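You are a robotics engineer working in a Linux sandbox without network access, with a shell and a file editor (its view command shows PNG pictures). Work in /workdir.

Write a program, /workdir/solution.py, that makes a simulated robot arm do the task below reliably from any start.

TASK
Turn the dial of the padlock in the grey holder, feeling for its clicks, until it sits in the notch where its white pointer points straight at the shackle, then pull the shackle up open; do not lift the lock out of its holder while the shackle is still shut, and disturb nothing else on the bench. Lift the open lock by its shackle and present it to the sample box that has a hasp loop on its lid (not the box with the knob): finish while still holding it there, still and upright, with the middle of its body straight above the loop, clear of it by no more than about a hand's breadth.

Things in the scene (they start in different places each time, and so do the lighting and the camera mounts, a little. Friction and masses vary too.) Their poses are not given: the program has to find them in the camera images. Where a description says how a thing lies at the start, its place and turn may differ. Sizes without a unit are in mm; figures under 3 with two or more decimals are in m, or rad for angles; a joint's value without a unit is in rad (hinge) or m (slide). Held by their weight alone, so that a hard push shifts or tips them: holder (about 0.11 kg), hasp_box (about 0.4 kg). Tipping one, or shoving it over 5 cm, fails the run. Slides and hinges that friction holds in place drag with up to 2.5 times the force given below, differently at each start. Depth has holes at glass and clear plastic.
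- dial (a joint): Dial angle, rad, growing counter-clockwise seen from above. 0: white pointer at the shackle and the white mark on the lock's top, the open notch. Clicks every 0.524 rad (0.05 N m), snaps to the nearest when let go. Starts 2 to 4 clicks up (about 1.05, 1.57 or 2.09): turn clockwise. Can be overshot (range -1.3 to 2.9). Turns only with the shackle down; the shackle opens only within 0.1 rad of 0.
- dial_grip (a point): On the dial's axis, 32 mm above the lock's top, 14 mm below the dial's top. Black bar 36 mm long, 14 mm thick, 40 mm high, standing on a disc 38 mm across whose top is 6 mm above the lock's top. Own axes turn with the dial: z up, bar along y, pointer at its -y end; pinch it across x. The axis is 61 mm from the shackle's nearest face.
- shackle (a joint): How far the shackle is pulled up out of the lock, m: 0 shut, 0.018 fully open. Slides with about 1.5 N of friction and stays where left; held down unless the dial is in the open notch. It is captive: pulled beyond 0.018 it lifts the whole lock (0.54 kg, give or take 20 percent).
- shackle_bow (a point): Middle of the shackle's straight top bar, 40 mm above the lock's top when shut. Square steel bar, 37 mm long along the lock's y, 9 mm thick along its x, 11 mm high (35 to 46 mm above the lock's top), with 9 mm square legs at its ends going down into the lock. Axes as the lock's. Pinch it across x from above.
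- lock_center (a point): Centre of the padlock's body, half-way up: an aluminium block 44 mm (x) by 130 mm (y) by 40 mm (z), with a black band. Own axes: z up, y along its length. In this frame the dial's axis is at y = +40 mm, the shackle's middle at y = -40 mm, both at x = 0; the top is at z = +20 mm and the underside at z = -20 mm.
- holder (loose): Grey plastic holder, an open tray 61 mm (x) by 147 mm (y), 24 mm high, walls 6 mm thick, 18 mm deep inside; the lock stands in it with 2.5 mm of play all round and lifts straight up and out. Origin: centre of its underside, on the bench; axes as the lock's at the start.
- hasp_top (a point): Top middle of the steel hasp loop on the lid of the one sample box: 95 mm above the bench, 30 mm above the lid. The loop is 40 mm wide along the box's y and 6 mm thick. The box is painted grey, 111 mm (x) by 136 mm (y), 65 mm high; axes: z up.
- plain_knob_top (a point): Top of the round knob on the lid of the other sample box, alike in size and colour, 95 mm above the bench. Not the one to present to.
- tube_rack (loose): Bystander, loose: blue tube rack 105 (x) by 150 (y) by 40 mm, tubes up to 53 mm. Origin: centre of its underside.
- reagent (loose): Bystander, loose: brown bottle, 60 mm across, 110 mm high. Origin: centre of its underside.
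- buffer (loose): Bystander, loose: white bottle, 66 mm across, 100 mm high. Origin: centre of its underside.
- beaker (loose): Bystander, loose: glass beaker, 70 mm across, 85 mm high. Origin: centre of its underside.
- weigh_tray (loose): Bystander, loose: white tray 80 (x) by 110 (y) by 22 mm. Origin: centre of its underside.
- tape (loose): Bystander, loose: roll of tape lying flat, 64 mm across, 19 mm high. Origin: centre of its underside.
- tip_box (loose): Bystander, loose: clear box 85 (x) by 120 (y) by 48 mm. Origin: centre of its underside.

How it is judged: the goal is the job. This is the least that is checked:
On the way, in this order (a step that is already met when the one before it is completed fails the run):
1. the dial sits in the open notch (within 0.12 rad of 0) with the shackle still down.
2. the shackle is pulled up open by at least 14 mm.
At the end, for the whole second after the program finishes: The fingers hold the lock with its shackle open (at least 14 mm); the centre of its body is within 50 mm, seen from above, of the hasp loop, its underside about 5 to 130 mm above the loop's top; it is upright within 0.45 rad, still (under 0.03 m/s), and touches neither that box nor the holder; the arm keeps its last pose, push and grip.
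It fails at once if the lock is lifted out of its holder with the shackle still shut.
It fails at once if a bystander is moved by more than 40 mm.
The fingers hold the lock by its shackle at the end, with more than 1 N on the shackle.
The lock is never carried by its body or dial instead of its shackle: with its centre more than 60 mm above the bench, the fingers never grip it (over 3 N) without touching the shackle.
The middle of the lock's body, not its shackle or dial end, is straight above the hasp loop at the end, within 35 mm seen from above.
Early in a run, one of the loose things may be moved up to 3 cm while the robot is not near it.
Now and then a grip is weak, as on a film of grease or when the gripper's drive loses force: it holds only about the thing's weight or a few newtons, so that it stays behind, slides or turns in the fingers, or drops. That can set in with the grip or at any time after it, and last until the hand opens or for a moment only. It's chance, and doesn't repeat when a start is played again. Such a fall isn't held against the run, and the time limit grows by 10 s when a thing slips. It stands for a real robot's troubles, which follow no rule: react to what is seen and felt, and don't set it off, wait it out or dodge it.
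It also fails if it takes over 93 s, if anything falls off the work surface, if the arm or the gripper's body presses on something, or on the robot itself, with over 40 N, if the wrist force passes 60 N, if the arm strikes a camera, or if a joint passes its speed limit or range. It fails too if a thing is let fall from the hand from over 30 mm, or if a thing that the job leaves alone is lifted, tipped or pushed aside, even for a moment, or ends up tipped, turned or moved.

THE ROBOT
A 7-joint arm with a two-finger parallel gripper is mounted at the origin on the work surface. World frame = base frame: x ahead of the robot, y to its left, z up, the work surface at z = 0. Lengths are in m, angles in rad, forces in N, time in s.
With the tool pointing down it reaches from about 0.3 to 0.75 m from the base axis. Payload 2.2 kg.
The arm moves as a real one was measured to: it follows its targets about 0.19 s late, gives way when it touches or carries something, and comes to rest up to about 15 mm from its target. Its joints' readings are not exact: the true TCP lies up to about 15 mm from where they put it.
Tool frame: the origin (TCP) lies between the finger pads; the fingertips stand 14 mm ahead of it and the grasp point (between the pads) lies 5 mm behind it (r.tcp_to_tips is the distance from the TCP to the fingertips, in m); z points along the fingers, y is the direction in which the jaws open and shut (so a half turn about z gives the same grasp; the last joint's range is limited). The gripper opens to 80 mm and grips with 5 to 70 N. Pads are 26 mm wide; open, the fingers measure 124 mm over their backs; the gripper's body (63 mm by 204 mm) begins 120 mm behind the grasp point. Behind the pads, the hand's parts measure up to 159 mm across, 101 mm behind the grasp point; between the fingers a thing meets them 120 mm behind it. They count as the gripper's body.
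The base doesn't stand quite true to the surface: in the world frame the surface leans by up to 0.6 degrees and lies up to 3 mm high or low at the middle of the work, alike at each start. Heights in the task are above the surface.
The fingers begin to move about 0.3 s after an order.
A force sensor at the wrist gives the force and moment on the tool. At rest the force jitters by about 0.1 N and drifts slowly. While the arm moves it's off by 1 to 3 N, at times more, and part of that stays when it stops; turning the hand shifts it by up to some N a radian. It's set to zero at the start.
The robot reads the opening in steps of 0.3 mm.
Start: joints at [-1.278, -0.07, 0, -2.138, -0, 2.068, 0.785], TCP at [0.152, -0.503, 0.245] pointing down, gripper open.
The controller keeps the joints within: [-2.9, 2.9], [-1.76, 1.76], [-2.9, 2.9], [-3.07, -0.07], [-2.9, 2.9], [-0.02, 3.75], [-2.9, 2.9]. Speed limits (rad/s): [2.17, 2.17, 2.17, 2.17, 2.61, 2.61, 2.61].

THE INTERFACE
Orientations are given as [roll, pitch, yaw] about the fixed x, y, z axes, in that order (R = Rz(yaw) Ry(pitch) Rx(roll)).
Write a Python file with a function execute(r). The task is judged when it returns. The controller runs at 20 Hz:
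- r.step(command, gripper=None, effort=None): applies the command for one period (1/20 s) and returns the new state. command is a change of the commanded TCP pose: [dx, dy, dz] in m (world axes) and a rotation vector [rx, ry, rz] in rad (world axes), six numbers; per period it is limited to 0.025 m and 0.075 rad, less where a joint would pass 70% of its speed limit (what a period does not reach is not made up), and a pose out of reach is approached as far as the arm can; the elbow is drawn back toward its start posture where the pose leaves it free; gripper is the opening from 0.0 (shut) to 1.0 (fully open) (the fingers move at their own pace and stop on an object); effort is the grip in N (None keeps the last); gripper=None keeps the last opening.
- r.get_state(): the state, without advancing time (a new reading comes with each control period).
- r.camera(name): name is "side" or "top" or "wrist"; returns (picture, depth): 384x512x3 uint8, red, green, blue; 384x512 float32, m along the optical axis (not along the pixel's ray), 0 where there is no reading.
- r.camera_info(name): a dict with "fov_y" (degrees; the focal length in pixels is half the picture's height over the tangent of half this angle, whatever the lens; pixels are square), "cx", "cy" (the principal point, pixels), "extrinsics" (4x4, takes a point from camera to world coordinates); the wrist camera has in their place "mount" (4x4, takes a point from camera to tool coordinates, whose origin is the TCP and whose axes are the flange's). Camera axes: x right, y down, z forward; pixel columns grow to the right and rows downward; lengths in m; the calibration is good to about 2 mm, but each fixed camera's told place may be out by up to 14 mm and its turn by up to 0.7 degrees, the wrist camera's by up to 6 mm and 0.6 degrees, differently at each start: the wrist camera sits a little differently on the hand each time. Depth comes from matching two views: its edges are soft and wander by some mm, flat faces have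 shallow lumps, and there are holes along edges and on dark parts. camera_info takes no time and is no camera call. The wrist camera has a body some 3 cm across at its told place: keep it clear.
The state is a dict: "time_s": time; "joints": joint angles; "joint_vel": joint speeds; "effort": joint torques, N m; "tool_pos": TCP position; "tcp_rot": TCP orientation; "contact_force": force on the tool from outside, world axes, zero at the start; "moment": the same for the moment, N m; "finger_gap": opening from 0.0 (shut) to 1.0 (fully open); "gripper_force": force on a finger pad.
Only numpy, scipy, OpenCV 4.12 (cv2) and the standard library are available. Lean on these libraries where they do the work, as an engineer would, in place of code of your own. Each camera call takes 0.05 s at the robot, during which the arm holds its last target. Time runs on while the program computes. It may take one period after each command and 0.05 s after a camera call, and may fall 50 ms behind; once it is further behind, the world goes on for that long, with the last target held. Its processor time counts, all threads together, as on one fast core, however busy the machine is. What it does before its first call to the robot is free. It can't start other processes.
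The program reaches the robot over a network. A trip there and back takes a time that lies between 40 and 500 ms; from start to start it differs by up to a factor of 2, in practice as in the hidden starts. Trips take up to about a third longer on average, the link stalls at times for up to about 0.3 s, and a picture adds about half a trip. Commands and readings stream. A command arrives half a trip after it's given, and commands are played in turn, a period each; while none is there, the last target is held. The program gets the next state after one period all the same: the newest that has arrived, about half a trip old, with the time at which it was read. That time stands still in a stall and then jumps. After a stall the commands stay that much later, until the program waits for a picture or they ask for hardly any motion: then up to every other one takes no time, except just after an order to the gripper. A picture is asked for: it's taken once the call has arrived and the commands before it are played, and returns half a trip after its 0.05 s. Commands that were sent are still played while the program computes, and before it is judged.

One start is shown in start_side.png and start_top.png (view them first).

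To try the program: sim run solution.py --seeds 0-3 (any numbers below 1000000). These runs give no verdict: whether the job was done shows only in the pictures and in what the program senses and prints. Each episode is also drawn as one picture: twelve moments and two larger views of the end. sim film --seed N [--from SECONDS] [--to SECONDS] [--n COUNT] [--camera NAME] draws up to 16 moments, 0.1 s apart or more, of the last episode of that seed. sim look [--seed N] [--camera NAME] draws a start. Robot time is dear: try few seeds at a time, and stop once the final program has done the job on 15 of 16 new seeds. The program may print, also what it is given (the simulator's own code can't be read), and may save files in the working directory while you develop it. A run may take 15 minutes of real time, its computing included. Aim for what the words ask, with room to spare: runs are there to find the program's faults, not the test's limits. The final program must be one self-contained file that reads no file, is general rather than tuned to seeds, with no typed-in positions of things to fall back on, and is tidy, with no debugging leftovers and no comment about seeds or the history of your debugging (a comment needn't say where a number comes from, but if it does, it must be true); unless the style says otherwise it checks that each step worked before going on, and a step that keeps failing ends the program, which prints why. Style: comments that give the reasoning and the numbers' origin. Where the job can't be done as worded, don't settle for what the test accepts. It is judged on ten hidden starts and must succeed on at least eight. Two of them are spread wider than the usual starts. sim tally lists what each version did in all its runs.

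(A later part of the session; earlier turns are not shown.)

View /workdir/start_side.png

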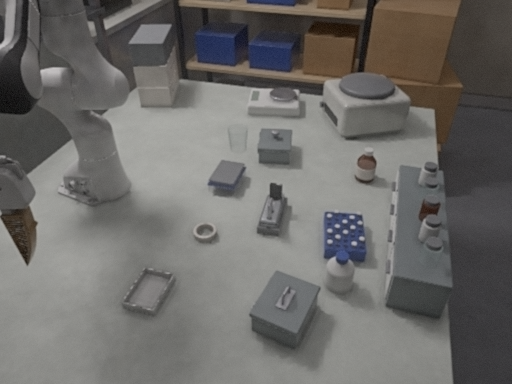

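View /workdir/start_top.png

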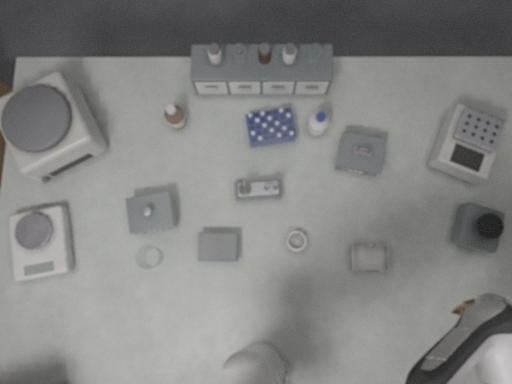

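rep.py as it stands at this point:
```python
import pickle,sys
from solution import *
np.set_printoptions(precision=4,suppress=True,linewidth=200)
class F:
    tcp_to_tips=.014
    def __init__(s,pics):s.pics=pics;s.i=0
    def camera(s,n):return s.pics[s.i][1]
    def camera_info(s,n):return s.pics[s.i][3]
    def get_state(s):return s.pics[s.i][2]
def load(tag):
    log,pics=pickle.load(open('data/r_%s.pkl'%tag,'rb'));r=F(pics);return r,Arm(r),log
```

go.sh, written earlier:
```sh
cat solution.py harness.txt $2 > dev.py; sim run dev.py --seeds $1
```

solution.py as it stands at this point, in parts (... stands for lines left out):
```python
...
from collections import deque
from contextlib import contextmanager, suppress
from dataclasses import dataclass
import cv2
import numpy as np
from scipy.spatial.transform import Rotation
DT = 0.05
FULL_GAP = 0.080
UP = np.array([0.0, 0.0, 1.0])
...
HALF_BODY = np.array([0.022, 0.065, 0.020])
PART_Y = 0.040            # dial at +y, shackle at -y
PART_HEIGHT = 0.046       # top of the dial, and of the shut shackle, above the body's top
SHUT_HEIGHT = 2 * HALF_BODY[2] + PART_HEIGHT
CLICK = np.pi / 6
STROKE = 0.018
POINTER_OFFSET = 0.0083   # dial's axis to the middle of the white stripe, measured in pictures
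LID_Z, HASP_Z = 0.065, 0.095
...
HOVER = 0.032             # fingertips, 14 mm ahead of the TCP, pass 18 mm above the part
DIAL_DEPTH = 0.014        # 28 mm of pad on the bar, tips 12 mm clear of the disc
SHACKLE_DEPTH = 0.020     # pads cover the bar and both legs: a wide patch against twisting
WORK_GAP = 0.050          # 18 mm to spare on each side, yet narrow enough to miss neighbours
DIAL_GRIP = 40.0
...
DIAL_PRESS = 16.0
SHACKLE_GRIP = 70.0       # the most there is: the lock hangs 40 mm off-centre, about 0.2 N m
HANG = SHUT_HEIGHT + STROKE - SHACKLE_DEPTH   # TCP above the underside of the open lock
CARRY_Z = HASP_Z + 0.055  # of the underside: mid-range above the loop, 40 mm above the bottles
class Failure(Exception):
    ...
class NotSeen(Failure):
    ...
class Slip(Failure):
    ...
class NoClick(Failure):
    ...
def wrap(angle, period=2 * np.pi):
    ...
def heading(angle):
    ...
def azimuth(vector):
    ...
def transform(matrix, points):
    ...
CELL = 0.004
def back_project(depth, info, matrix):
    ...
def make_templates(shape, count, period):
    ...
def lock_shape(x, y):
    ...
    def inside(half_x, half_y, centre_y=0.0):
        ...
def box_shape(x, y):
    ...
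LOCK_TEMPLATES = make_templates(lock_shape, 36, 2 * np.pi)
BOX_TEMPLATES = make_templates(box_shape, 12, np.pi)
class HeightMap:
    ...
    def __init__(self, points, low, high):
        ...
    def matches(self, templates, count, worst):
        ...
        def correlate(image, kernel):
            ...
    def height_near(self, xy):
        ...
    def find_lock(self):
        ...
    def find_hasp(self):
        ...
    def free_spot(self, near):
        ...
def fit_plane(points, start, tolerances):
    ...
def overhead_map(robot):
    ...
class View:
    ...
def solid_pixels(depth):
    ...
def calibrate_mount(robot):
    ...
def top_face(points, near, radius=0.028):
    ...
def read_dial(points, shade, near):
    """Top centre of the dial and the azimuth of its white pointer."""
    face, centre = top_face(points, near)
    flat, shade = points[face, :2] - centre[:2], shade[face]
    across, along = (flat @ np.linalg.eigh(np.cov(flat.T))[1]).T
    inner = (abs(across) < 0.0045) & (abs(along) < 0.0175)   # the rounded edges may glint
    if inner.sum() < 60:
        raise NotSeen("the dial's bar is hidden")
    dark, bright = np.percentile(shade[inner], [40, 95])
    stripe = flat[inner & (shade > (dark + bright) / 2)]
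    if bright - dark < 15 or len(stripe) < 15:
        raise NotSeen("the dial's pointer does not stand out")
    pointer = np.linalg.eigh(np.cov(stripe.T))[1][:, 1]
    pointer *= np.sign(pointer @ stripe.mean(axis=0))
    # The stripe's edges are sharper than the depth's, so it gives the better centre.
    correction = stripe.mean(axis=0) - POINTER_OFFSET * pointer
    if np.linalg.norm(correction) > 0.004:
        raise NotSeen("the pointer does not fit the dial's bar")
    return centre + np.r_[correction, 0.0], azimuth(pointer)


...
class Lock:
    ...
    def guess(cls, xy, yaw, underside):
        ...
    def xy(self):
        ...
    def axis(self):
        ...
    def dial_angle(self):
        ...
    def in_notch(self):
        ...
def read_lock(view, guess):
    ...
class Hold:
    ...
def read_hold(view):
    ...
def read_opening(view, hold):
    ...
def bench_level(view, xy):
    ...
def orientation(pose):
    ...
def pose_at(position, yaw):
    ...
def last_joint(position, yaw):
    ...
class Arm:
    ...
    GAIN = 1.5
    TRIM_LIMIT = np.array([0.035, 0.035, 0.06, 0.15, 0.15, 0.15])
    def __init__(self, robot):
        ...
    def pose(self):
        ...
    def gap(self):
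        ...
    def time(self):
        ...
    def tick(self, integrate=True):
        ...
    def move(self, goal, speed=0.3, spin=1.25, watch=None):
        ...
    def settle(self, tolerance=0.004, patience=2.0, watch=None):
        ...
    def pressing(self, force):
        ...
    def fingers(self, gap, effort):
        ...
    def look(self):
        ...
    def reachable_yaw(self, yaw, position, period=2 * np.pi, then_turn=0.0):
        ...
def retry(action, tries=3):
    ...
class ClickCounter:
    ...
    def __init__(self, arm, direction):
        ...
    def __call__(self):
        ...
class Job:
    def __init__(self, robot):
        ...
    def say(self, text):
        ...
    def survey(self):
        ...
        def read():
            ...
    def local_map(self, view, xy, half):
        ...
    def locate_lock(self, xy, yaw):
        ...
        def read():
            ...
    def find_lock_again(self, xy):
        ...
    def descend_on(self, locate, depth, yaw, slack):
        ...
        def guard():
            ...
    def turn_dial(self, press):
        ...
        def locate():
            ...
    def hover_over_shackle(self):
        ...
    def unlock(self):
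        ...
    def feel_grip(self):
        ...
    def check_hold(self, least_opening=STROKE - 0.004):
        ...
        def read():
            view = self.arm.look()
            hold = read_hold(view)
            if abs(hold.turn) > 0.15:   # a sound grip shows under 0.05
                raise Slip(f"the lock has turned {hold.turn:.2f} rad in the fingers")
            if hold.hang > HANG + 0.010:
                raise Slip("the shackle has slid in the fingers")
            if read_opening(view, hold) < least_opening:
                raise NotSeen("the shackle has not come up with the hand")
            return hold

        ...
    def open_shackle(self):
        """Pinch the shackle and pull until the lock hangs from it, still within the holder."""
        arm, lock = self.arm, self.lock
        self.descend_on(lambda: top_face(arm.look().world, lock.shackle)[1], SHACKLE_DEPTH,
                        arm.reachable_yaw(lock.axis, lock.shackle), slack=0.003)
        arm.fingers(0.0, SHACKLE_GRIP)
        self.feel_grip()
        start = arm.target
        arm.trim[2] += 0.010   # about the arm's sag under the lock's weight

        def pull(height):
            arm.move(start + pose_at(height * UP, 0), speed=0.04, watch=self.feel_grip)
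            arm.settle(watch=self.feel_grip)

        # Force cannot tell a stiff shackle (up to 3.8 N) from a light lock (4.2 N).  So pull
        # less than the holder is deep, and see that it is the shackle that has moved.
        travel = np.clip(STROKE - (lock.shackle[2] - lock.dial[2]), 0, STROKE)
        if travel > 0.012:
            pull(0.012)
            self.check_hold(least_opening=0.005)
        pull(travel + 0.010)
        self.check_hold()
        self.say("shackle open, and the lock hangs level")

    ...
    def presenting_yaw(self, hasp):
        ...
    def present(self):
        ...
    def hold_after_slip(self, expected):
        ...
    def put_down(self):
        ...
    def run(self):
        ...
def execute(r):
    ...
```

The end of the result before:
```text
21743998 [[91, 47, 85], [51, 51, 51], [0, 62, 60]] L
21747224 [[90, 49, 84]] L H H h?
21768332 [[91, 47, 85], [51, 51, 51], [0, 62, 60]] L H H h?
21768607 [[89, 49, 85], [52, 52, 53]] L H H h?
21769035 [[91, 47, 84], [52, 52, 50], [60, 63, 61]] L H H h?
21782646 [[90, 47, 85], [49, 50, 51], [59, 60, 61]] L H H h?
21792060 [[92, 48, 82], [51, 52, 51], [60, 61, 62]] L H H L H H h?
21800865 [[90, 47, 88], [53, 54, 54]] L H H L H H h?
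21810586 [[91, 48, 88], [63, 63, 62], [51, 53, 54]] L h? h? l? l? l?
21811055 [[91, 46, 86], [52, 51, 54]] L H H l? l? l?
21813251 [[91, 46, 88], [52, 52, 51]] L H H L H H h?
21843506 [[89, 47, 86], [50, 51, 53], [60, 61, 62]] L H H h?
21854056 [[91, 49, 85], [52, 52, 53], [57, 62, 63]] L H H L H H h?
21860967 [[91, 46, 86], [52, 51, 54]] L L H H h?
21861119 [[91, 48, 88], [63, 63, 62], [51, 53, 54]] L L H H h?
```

```bash
cd /workdir; sim run solution.py --seeds 100-107
```

```text
seed 100: ran (40.08 s, 0.55 s of it while the program computed)
  peaks (forces smoothed over 0.04 s; joint_speed as a share of its limit): {'wrist_N': 15.92, 'joint_speed': 0.46}
  printed:
    [  4.7 s] dial at 1.89 rad
    [ 20.6 s] felt 3 clicks
    [ 24.2 s] dial in the open notch (0.00 rad)
    [ 32.1 s] shackle open, and the lock hangs level
    [ 38.7 s] presenting the lock, 8 mm from the aim above the loop
seed 101: ran (46.11 s, 0.63 s of it while the program computed)
  peaks (forces smoothed over 0.04 s; joint_speed as a share of its limit): {'wrist_N': 18.77, 'joint_speed': 0.48}
  printed:
    [  5.5 s] dial at 2.10 rad
    [ 23.1 s] felt 4 clicks
    [ 29.6 s] dial in the open notch (-0.02 rad)
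    [ 37.7 s] shackle open, and the lock hangs level
    [ 44.8 s] presenting the lock, 4 mm from the aim above the loop
seed 102: ran (54.11 s, 0.57 s of it while the program computed)
  peaks (forces smoothed over 0.04 s; joint_speed as a share of its limit): {'wrist_N': 21.4, 'joint_speed': 0.49}
  printed:
    [  5.5 s] dial at 2.28 rad
    [ 17.4 s] felt 2 clicks
    [ 23.4 s] dial at 1.05 rad
    [ 33.9 s] felt 2 clicks
    [ 37.8 s] dial in the open notch (0.01 rad)
    [ 45.5 s] shackle open, and the lock hangs level
    [ 52.8 s] presenting the lock, 4 mm from the aim above the loop
seed 103: ran (46.98 s, 0.53 s of it while the program computed)
  peaks (forces smoothed over 0.04 s; joint_speed as a share of its limit): {'wrist_N': 20.85, 'joint_speed': 0.48}
  printed:
    [  5.2 s] dial at 2.07 rad
    [ 21.2 s] felt 4 clicks
    [ 28.9 s] dial in the open notch (0.01 rad)
    [ 37.1 s] shackle open, and the lock hangs level
    [ 45.6 s] presenting the lock, 3 mm from the aim above the loop
seed 104: ran (40.88 s, 0.39 s of it while the program computed)
  peaks (forces smoothed over 0.04 s; joint_speed as a share of its limit): {'wrist_N': 16.48, 'joint_speed': 0.46}
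  printed:
    [  5.3 s] dial at 1.59 rad
    [ 21.2 s] felt 3 clicks
    [ 25.4 s] dial in the open notch (-0.02 rad)
    [ 32.8 s] shackle open, and the lock hangs level
    [ 39.5 s] presenting the lock, 3 mm from the aim above the loop
seed 105: ran (40.64 s, 0.56 s of it while the program computed)
  peaks (forces smoothed over 0.04 s; joint_speed as a share of its limit): {'wrist_N': 19.87, 'joint_speed': 0.48}
  printed:
    [  5.7 s] dial at 1.56 rad
    [ 17.8 s] felt 3 clicks
    [ 24.6 s] dial in the open notch (-0.00 rad)
    [ 32.2 s] shackle open, and the lock hangs level
    [ 39.3 s] presenting the lock, 3 mm from the aim above the loop
seed 106: ran (42.28 s, 0.57 s of it while the program computed)
  peaks (forces smoothed over 0.04 s; joint_speed as a share of its limit): {'wrist_N': 19.93, 'joint_speed': 0.5}
  printed:
    [  5.6 s] dial at 1.30 rad
    [ 18.1 s] felt 3 clicks
    [ 24.9 s] dial in the open notch (-0.03 rad)
    [ 33.6 s] shackle open, and the lock hangs level
    [ 40.9 s] presenting the lock, 3 mm from the aim above the loop
seed 107: ran (40.65 s, 0.59 s of it while the program computed)
  peaks (forces smoothed over 0.04 s; joint_speed as a share of its limit): {'wrist_N': 18.79, 'joint_speed': 0.5}
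  printed:
    [  5.7 s] dial at 1.03 rad
    [ 17.1 s] felt 2 clicks
    [ 23.5 s] dial in the open notch (0.00 rad)
    [ 30.4 s] shackle open, and the lock hangs level
    [ 39.2 s] presenting the lock, 2 mm from the aim above the loop
seed 100 drawn, picture: /workdir/pics/film_33_100.png
seed 101 drawn, picture: /workdir/pics/film_33_101.png
seed 102 drawn, picture: /workdir/pics/film_33_102.png
seed 103 drawn, picture: /workdir/pics/film_33_103.png
seed 104 drawn, picture: /workdir/pics/film_33_104.png
seed 105 drawn, picture: /workdir/pics/film_33_105.png
seed 106 drawn, picture: /workdir/pics/film_33_106.png
seed 107 drawn, picture: /workdir/pics/film_33_107.png
8 run
```

```bash
cd /workdir; cat > chk.py <<'E'
import sys,subprocess,glob,os,cv2,numpy as np
T=[]
for s in sys.argv[1:]:
    look=subprocess.check_output(['sim','look','--seed',s,'--camera','top'],text=True).split()[-1]
    f=cv2.imread(max(glob.glob('pics/film_*_%s.png'%s),key=os.path.getmtime))
    a=cv2.cvtColor(cv2.resize(cv2.imread(look),(600,450)),6);b=cv2.cvtColor(f[675:,600:],6)
    o=np.dstack([b,b,a])[70:340,110:490]
    T.append(cv2.putText(np.hstack([cv2.resize(f[675:,:600],(500,375)),cv2.resize(o,(528,375),interpolation=cv2.INTER_CUBIC)]),s,(420,30),0,1,(0,0,255),2))
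cv2.imwrite('m.png',np.vstack([np.hstack(T[i:i+2]) for i in range(0,len(T),2)]))
E
python3 chk.py 100 101 102 103 104 105 106 107
```

View /workdir/m.png

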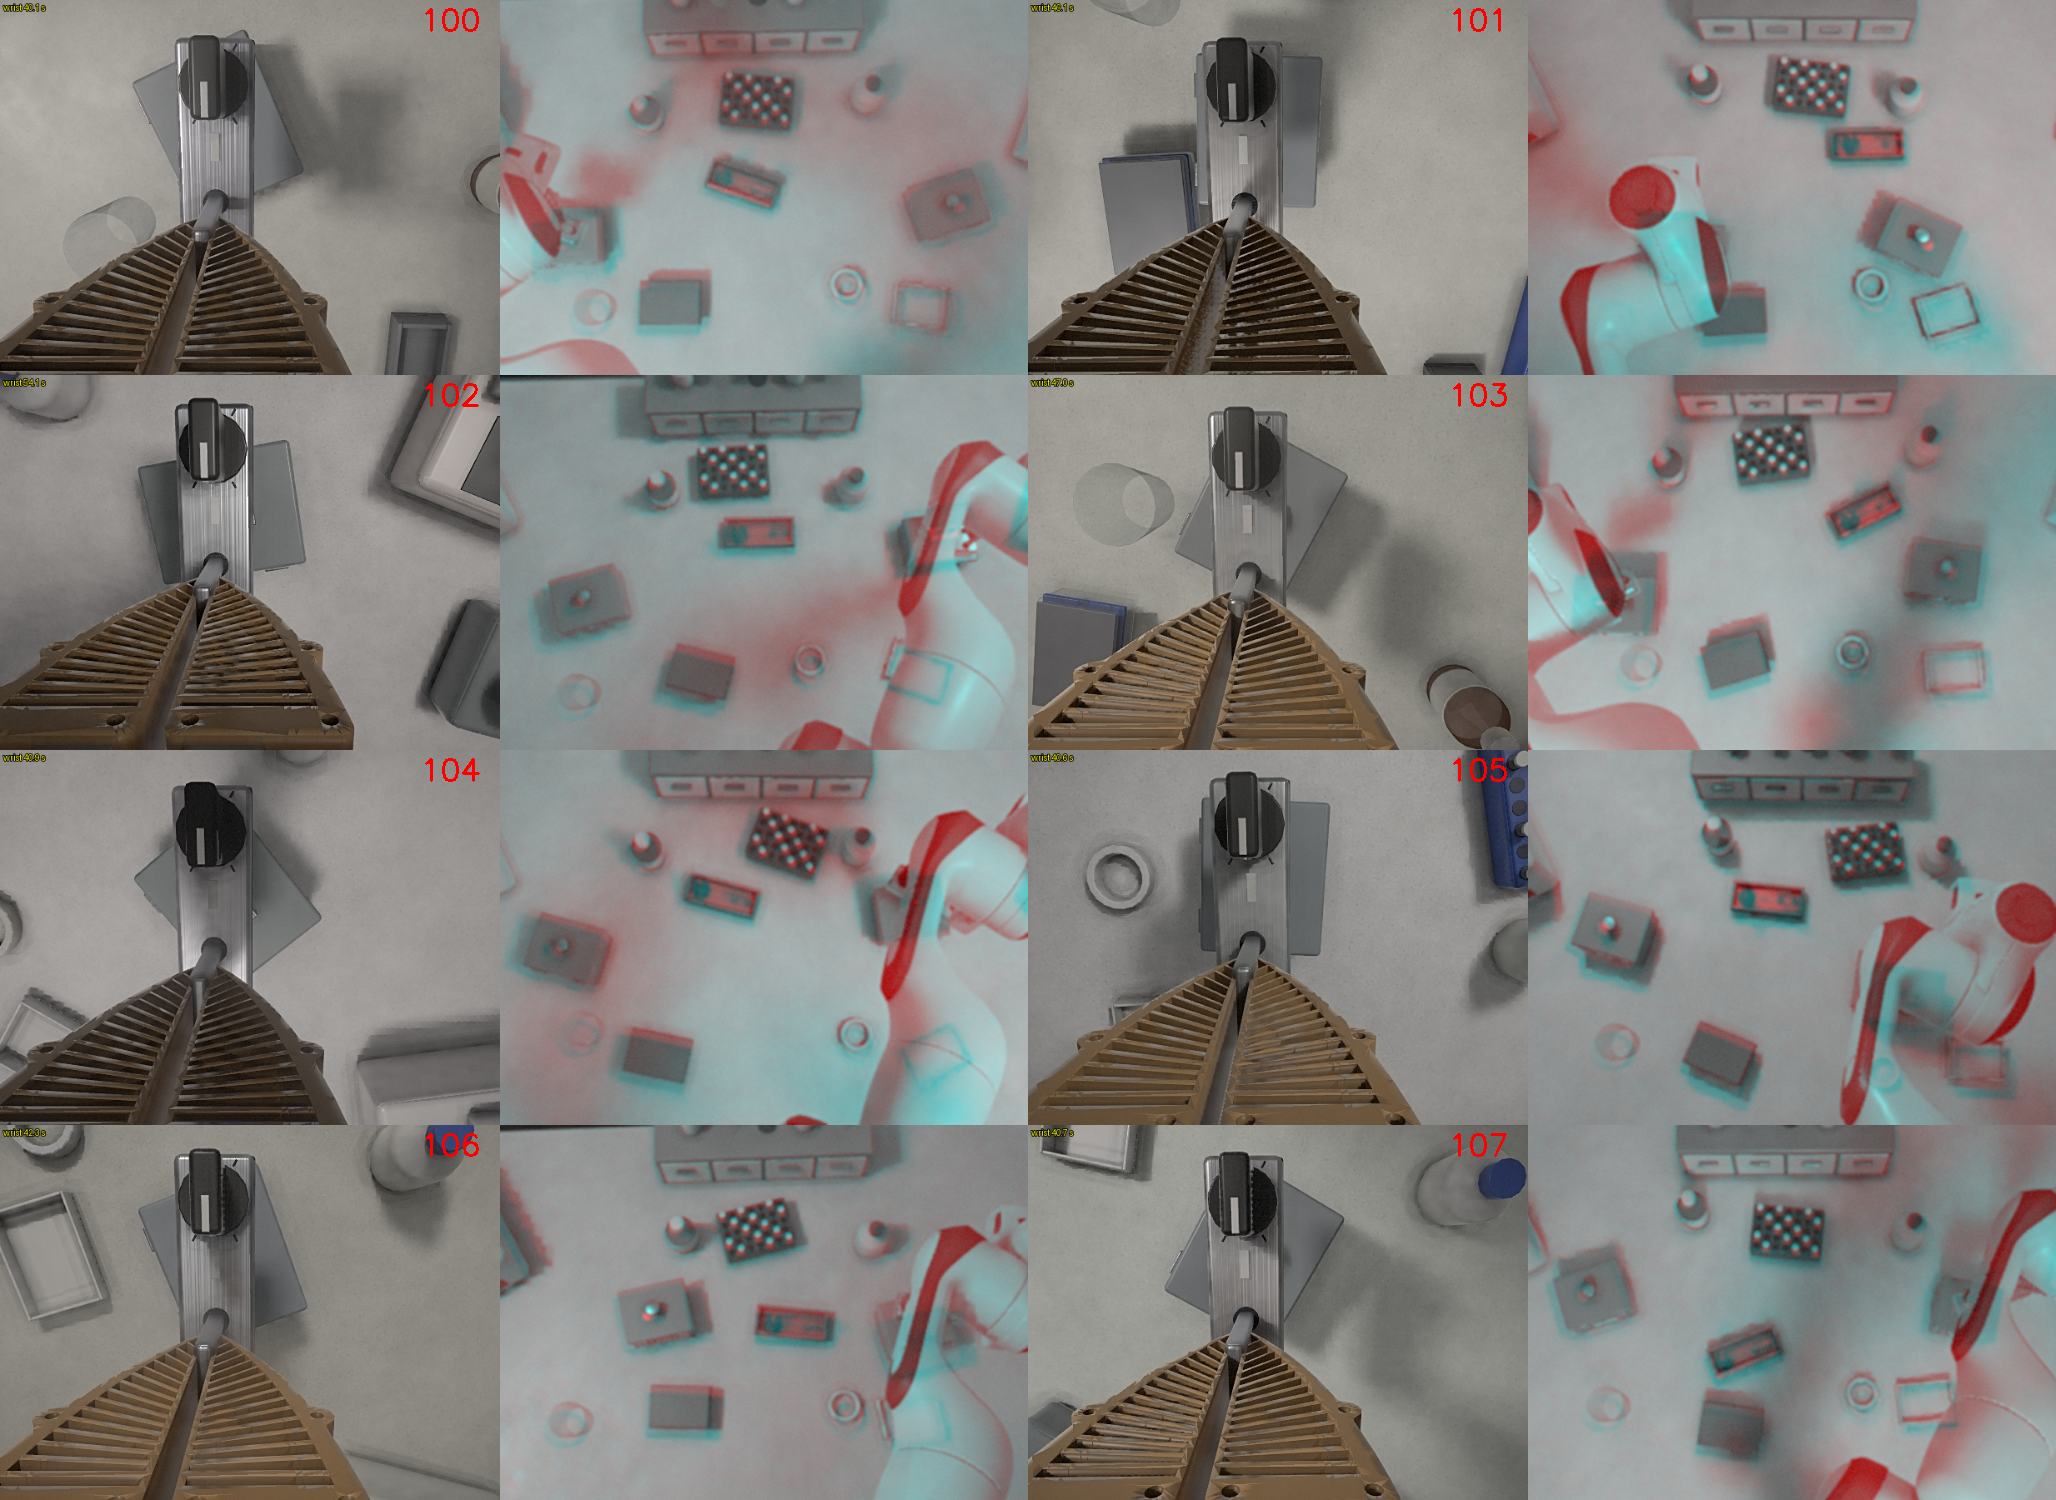

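```bash
cd /workdir; sim run solution.py --seeds 108-115 | grep -v drawn; python3 chk.py 108 109 110 111 112 113 114 115
```

View /workdir/m.png

```text
seed 108: ran (76.28 s, 0.54 s of it while the program computed)
  peaks (forces smoothed over 0.04 s; joint_speed as a share of its limit): {'wrist_N': 23.63, 'joint_speed': 0.46}
  printed:
    [  5.8 s] dial at 1.55 rad
    [ 22.3 s] felt 3 clicks
    [ 26.1 s] dial at -0.15 rad
    [ 36.8 s] felt 1 clicks
    [ 41.5 s] dial at -0.16 rad
    [ 54.0 s] felt 1 clicks
    [ 59.0 s] dial at -0.16 rad
    [ 70.7 s] felt 1 clicks
    Stopped: the dial does not end up in the open notch
seed 109: ran (37.76 s, 0.57 s of it while the program computed)
  peaks (forces smoothed over 0.04 s; joint_speed as a share of its limit): {'wrist_N': 18.51, 'joint_speed': 0.5}
  printed:
    [  4.6 s] dial at 1.57 rad
    [ 14.8 s] felt 3 clicks
    [ 21.2 s] dial in the open notch (-0.02 rad)
    [ 28.8 s] shackle open, and the lock hangs level
    [ 36.4 s] presenting the lock, 1 mm from the aim above the loop
seed 110: ran (39.78 s, 0.57 s of it while the program computed)
  peaks (forces smoothed over 0.04 s; joint_speed as a share of its limit): {'wrist_N': 18.55, 'joint_speed': 0.49}
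  printed:
    [  4.8 s] dial at 1.05 rad
    [ 16.6 s] felt 2 clicks
    [ 23.4 s] dial in the open notch (-0.02 rad)
    [ 31.8 s] shackle open, and the lock hangs level
    [ 38.4 s] presenting the lock, 6 mm from the aim above the loop
seed 111: ran (37.08 s, 0.57 s of it while the program computed)
  peaks (forces smoothed over 0.04 s; joint_speed as a share of its limit): {'wrist_N': 18.4, 'joint_speed': 0.49}
  printed:
    [  4.3 s] dial at 1.17 rad
    [ 14.9 s] felt 2 clicks
    [ 21.4 s] dial in the open notch (0.01 rad)
    [ 27.9 s] shackle open, and the lock hangs level
    [ 35.7 s] presenting the lock, 5 mm from the aim above the loop
seed 112: ran (42.74 s, 0.61 s of it while the program computed)
  peaks (forces smoothed over 0.04 s; joint_speed as a share of its limit): {'wrist_N': 16.98, 'joint_speed': 0.47}
  printed:
    [  4.9 s] dial at 1.30 rad
    [ 20.4 s] felt 2 clicks
    [ 24.5 s] dial in the open notch (-0.03 rad)
    [ 33.3 s] shackle open, and the lock hangs level
    [ 41.4 s] presenting the lock, 6 mm from the aim above the loop
seed 113: ran (39.38 s, 0.61 s of it while the program computed)
  peaks (forces smoothed over 0.04 s; joint_speed as a share of its limit): {'wrist_N': 18.0, 'joint_speed': 0.5}
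  printed:
    [  5.6 s] dial at 1.03 rad
    [ 17.4 s] felt 2 clicks
    [ 23.8 s] dial in the open notch (-0.01 rad)
    [ 31.5 s] shackle open, and the lock hangs level
    [ 38.0 s] presenting the lock, 3 mm from the aim above the loop
seed 114: ran (41.35 s, 0.57 s of it while the program computed)
  peaks (forces smoothed over 0.04 s; joint_speed as a share of its limit): {'wrist_N': 19.14, 'joint_speed': 0.48}
  printed:
    [  5.1 s] dial at 2.09 rad
    [ 19.9 s] felt 4 clicks
    [ 26.4 s] dial in the open notch (-0.01 rad)
    [ 34.2 s] shackle open, and the lock hangs level
    [ 40.0 s] presenting the lock, 6 mm from the aim above the loop
seed 115: ran (50.4 s, 0.51 s of it while the program computed)
  peaks (forces smoothed over 0.04 s; joint_speed as a share of its limit): {'wrist_N': 22.63, 'joint_speed': 0.5}
  printed:
    [  4.2 s] dial at 1.04 rad
    [ 14.5 s] felt 2 clicks
    [ 20.9 s] dial at -0.18 rad
    [ 30.1 s] felt 1 clicks
    [ 34.9 s] dial in the open notch (-0.12 rad)
    [ 41.5 s] shackle open, and the lock hangs level
    [ 49.0 s] presenting the lock, 2 mm from the aim above the loop
8 run
```

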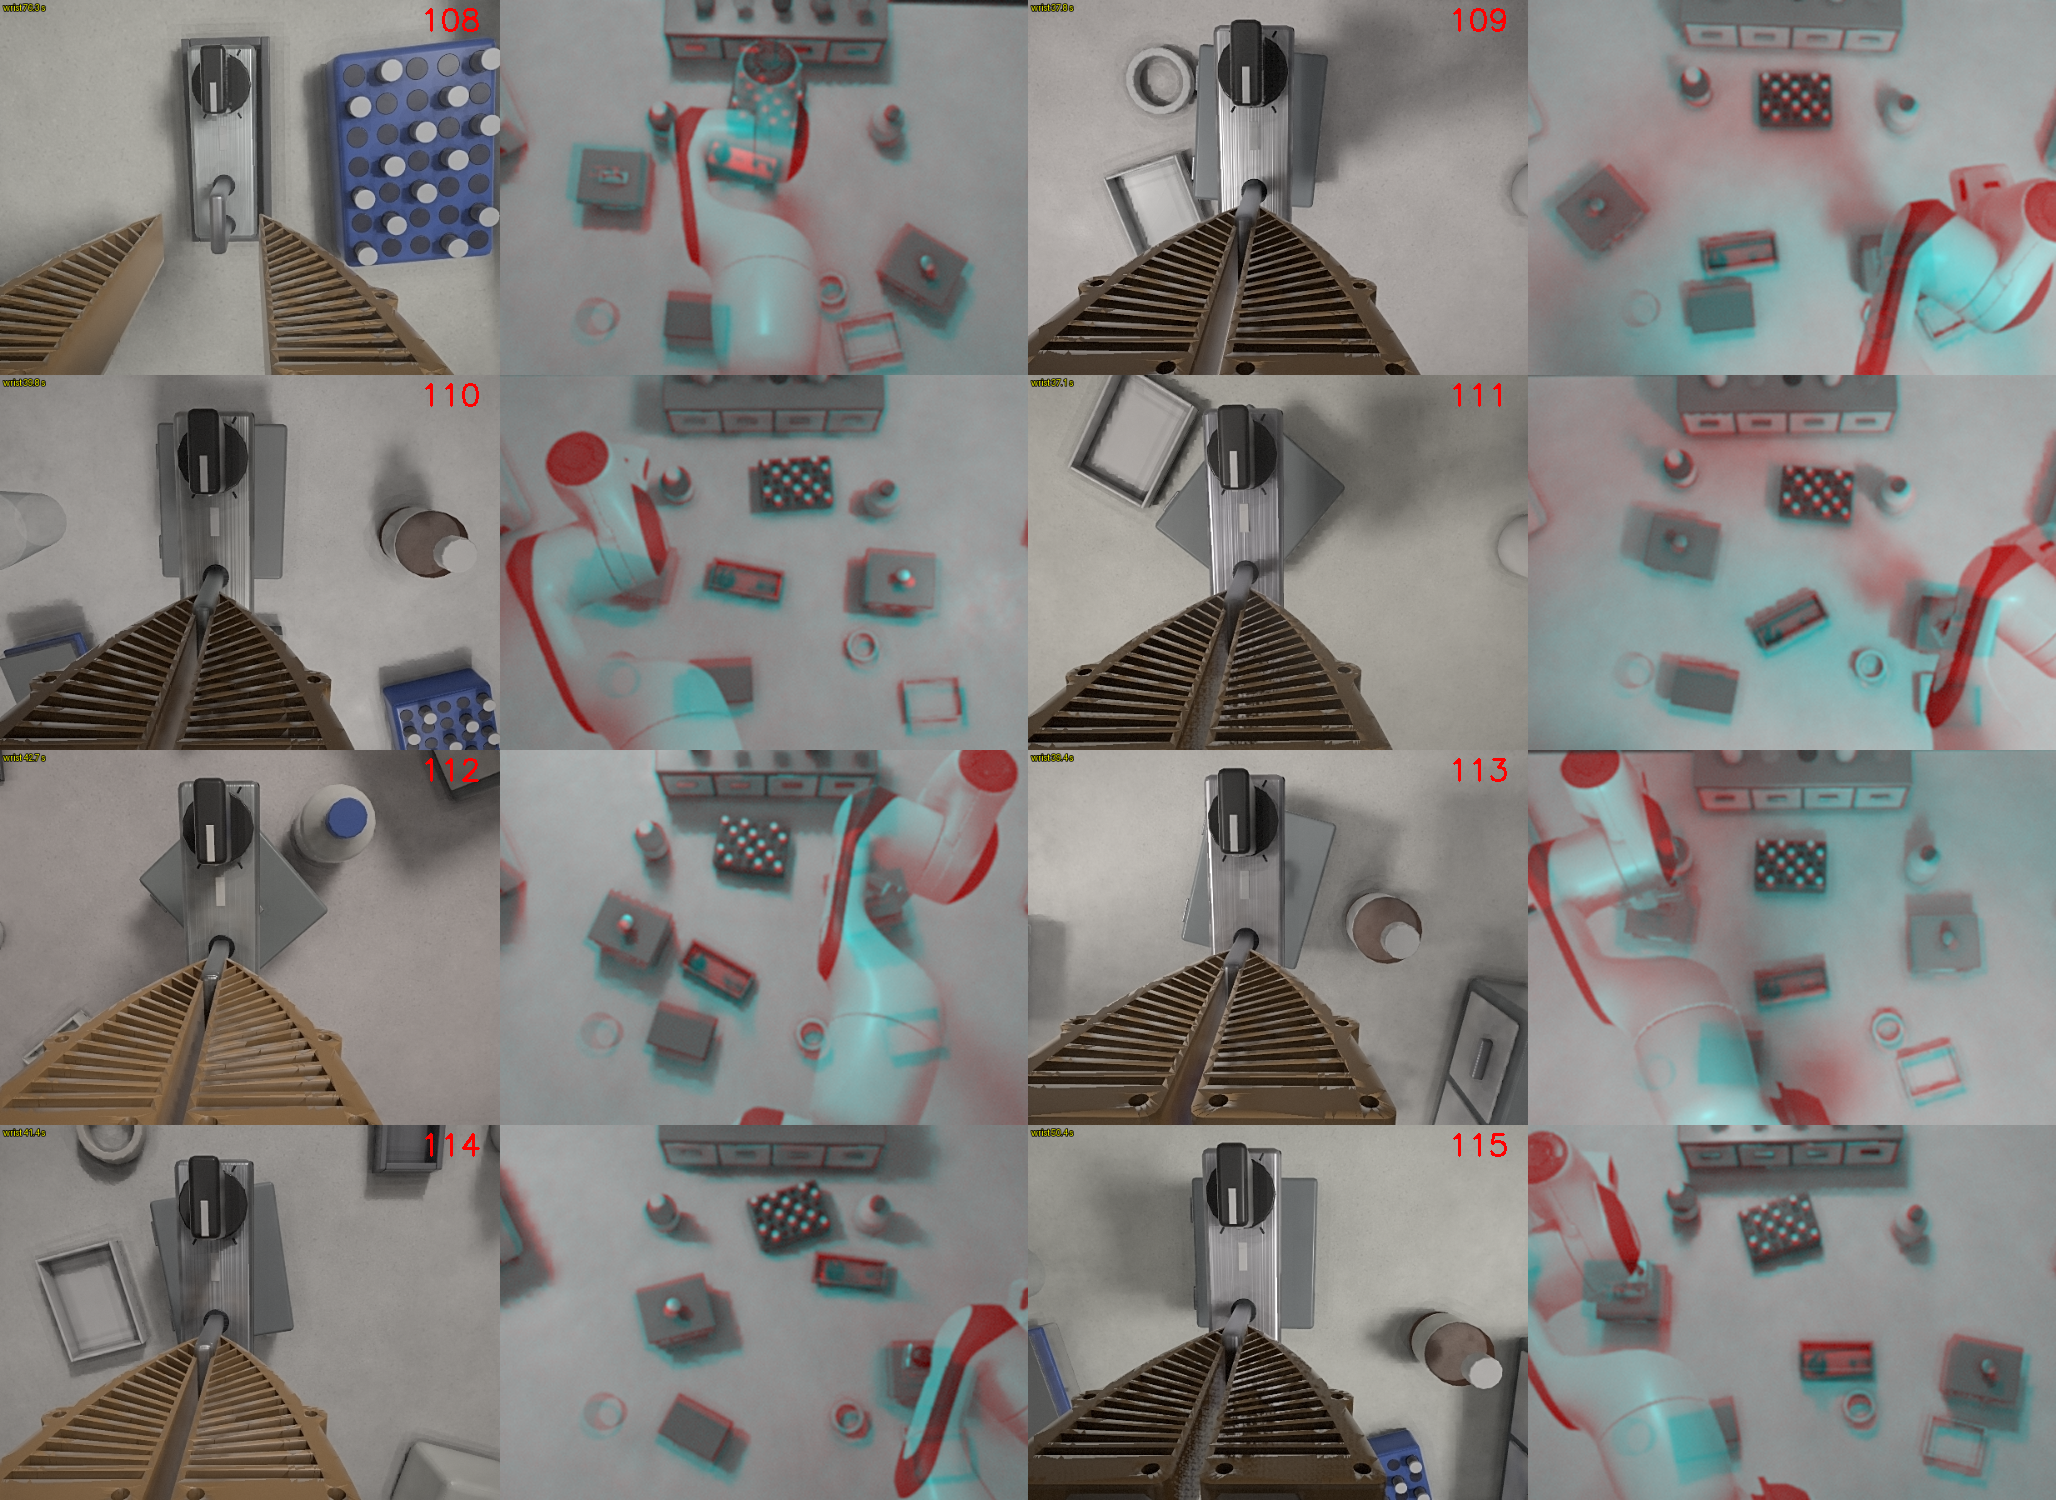

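```bash
cd /workdir; cat > stop.txt <<'E'
def _u(self):
    self.turn_dial(DIAL_PRESS); self.hover_over_shackle(); print(self.lock, self.lock.dial_angle); raise Failure('probe done')
Job.unlock=_u
E
sh go.sh 108 stop.txt | tee o.txt; cat > v12.py <<E
from rep import *
r,arm,log=load('$(grep -o 'log [0-9]*' o.txt | cut -c5-)');r.i=len(r.pics)-3;v=arm.look()
yaw=arm.pose[5];near=r.pics[r.i][2]['tool_pos']+.08*heading(r.pics[r.i][2]['tcp_rot'][2])-HOVER*UP
face,c=top_face(v.world,near);Q=(v.world[face]-c)[:,:2];sh=v.shade[face]
I=np.zeros((600,600,3),'u1');print(np.percentile(sh,[10,40,60,80,95,99]))
for q,s in zip(Q,sh):cv2.circle(I,(int(300+q[0]*12000),int(300-q[1]*12000)),4,(int(s),)*2+(int(s)+30,),-1)
im,dp=r.pics[r.i][1]
cv2.imwrite('m.png',np.hstack([I,cv2.resize(im[10:160,150:300,::-1],None,fx=4,fy=4,interpolation=0)]))
E
python3 v12.py
```

View /workdir/m.png

```text
seed 108: ran (27.96 s, 0.42 s of it while the program computed)
  peaks (forces smoothed over 0.04 s; joint_speed as a share of its limit): {'wrist_N': 16.06, 'joint_speed': 0.46}
  printed:
    [  5.7 s] dial at 1.55 rad
    [ 22.2 s] felt 3 clicks
    Lock(dial=array([0.6559, 0.0927, 0.0948]), shackle=array([0.6337, 0.0144, 0.0967]), pointer=np.float64(-2.0130622410469465)) -0.16572009511355978
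    Stopped: probe done
    log 21935576
seed 108 drawn, picture: /workdir/pics/film_42_108.png
1 run
[ 54.  66.  69. 103. 177. 181.]
```

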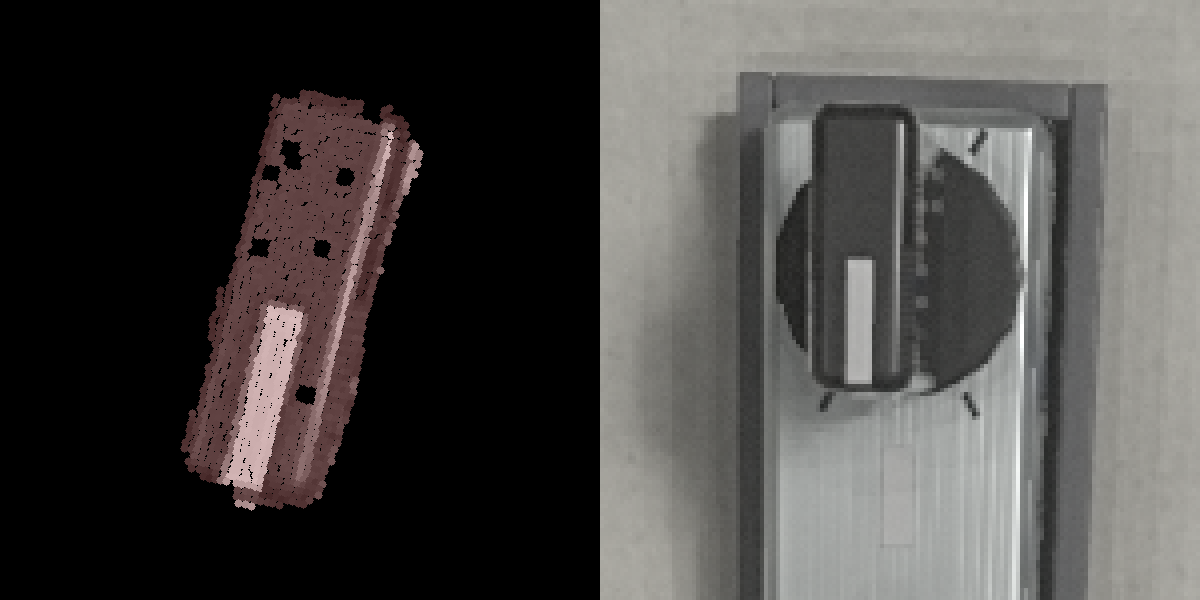

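```bash
cd /workdir; cp solution.py old.py; python3 - <<'E'
s=open('solution.py').read()
a=s.index('    across, along = (flat @');b=s.index('    pointer = np.linalg.eigh(np.cov(stripe.T))')
s=s[:a]+'''    on_bar = flat @ np.linalg.eigh(np.cov(flat.T))[1]   # across and along it
    inner = (abs(on_bar) < [0.0045, 0.0175]).all(axis=1)
    if inner.sum() < 60:
        raise NotSeen("the dial's bar is hidden")
    dark, light = np.percentile(shade[inner], [40, 90])   # the stripe covers about a sixth
    bright = inner & (shade > (dark + light) / 2)
    if light - dark < 15 or bright.sum() < 15:
        raise NotSeen("the dial's pointer does not stand out")
    # The bar's rounded edges may glint, but only in thin lines: the stripe, 3.5 by 15.5 mm in
    # the pictures, is the patch of that size with the most bright points.
    spots = on_bar[bright]
    patches = (abs(spots[:, None] - spots) < [0.0018, 0.0078]).all(axis=2)
    middle = spots[patches[patches.sum(axis=1).argmax()]].mean(axis=0)
    stripe = flat[bright][(abs(spots - middle) < [0.0028, 0.0095]).all(axis=1)]
'''+s[b:]
open('solution.py','w').write(s)
E
cat > v13.py <<'E'
from rep import *
import glob,old
for fn in sorted(glob.glob('data/r_*')):
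    r,arm,log=load(fn[7:-4]);o=[]
    for i,p in enumerate(r.pics):
        if p[0]!='wrist' or i<2 or p[2]['finger_gap']<.5: continue
        r.i=i;v=arm.look();c=p[2]['tool_pos'][:2];P=v.world-.005*UP
        try:
            g=Lock.guess(*HeightMap(P[P[:,2]<.125],c-.15,c+.15).find_lock(),.008)
            a=old.read_lock(v,g);b=read_lock(v,g);o.append('%.2f>%.2f(%.1f)'%(a.dial_angle,b.dial_angle,1e3*np.linalg.norm(a.dial-b.dial)))
        except (NotSeen,old.NotSeen) as e:
            try: read_dial(v.world,v.shade,np.r_[c,.097]);o.append('d')
            except NotSeen as e2:o.append('X')
    print(fn[7:-4],*o)
E
python3 v13.py
```

```text
21743998 1.55>1.55(0.1) 1.56>1.56(0.1) d d 1.57>1.57(0.0) 1.55>1.55(0.0) 1.57>1.57(0.0)
21747224 1.56>1.55(0.2) 1.54>1.54(0.3) d d 0.01>0.01(0.0) -0.01>-0.01(0.0) 0.00>0.00(0.0) -0.02>-0.02(0.0)
21768332 1.56>1.56(0.0) 1.61>1.61(0.0) d d -0.00>-0.00(0.0) -0.01>-0.01(0.0) -0.01>-0.01(0.0) -0.03>-0.03(0.0)
21768607 2.08>2.08(0.1) d d d 0.00>0.00(0.0) -0.03>-0.01(0.3) -0.01>0.01(0.2) -0.02>-0.00(0.2)
21769035 1.03>1.04(0.2) 1.06>1.07(0.7) 1.05>1.05(0.5) -0.04>-0.00(1.0) -0.02>-0.00(1.0) -0.03>-0.00(0.8) -0.05>-0.00(0.7)
21782646 2.09>2.08(0.1) 2.10>2.10(0.1) 2.11>2.11(0.0) 2.12>2.12(0.0) -0.01>-0.01(0.0) -0.02>-0.02(0.0) -0.02>-0.02(0.0) -0.01>-0.01(0.0)
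21792060 1.04>1.03(0.5) 1.01>1.03(0.3) 0.99>1.06(0.7) 1.04>1.05(0.0) 0.05>-0.00(1.1) -0.02>-0.02(0.0) 0.02>0.01(0.1) 0.03>-0.01(0.8) -0.02>-0.02(0.0) 0.04>0.03(0.0) 0.02>0.02(0.0) -0.00>-0.00(0.0) 0.01>0.01(0.0)
21800865 1.83>1.84(0.1) d d d -0.00>-0.00(0.0) -0.02>-0.02(0.0) -0.01>-0.01(0.1) -0.01>-0.00(0.0) -0.03>-0.00(0.2) 0.03>0.02(0.0) -0.01>-0.02(0.0) -0.00>-0.00(0.0) 0.00>0.01(0.0)
21810586 1.05>1.05(0.1) 1.04>1.05(0.3) 1.05>1.04(0.2) -0.01>-0.01(2.0) -0.03>0.01(1.3) -0.02>-0.01(2.0) X X X
21811055 1.12>1.06(1.0) 1.20>1.06(2.6) 1.14>1.02(1.5) 1.14>1.04(1.5) -0.01>-0.01(0.0) -0.02>-0.02(0.0) -0.01>-0.01(0.1) 0.00>0.00(0.0) X X X
21813251 2.10>2.09(0.1) d d d 0.00>0.00(0.0) -0.03>-0.00(0.3) -0.03>-0.02(0.1) -0.03>-0.02(0.1) 0.03>0.03(0.0) -0.03>-0.03(0.0) -0.02>-0.02(0.0) -0.01>-0.01(0.0) -0.03>-0.01(0.2)
21843506 1.57>1.57(0.1) 1.57>1.57(0.2) d -0.00>-0.00(0.0) -0.01>-0.00(0.0) -0.01>-0.01(0.0)
21854056 2.07>2.07(0.0) 2.09>2.09(0.0) 2.11>2.11(0.1) 2.10>2.10(0.0) 0.01>0.01(0.0) -0.00>-0.00(0.0) 0.00>-0.01(0.1) 0.00>0.00(0.0) -0.00>-0.01(0.0) 0.01>0.01(0.0) 0.01>0.01(0.0)
21860967 1.16>1.05(1.8) 1.12>1.03(1.1) 1.18>1.04(3.3) 0.00>0.01(0.1) -0.03>-0.03(0.0) -0.03>-0.03(0.0) -0.00>-0.00(0.0) -0.02>-0.02(0.0) -0.03>-0.03(0.0) -0.02>-0.02(0.0) -0.01>-0.01(0.1)
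21861119 1.04>1.04(0.1) 1.03>1.04(0.3) 1.06>1.05(0.4) -0.02>0.01(1.7) -0.02>-0.00(1.3) -0.02>0.00(1.4) -0.04>-0.00(1.3) -0.05>0.01(1.0) -0.06>-0.01(1.1) -0.05>0.01(0.9)
21935576 1.55>1.56(0.4) 1.72>1.60(0.6) d d -0.17>-0.00(4.5)
```

```bash
cd /workdir; python3 - <<'E'
s=open('solution.py').read()
def rep(a,b,n=1):
    global s
    assert s.count(a)==1,a
    s=s.replace(a,b)
rep("abs(hold.turn) > 0.15:","abs(hold.turn) > 0.10:")
rep("hold.hang > HANG + 0.010:","hold.hang > HANG + 0.007:")
rep("        pull(travel + 0.010)\n","        pull(travel + 0.013)   # far enough for a weak grip to show, yet short of the holder's rim\n")
open('solution.py','w').write(s)
E
(cat f1.txt; cat <<'E'
SHACKLE_DEPTH=0.0; HANG=SHUT_HEIGHT+STROKE-SHACKLE_DEPTH
_ll=Job.locate_lock; _n=[0]
def ll(self,xy,yaw):
    _ll(self,xy,yaw); _n[0]+=1
    if _n[0]==2: raise NotSeen('forced')
Job.locate_lock=ll
E
) > f7.txt; sh go.sh 115 f7.txt
```

```text
seed 115: ran (58.23 s, 1.41 s of it while the program computed)
  peaks (forces smoothed over 0.04 s; joint_speed as a share of its limit): {'wrist_N': 18.94, 'joint_speed': 0.5}
  printed:
    [  4.2 s] dial at 1.05 rad
    [ 14.2 s] felt 2 clicks
    [ 20.5 s] dial in the open notch (-0.01 rad)
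    FAULT at 23.3083
    [ 27.0 s] the lock has turned 0.11 rad in the fingers; taking a fresh grip
    [ 32.6 s] the lock is not here; looking from above
    [ 43.6 s] dial in the open notch (0.02 rad)
    [ 48.6 s] shackle open, and the lock hangs level
    [ 56.3 s] presenting the lock, 3 mm from the aim above the loop
    log 21963419
seed 115 drawn, picture: /workdir/pics/film_43_115.png
1 run
```

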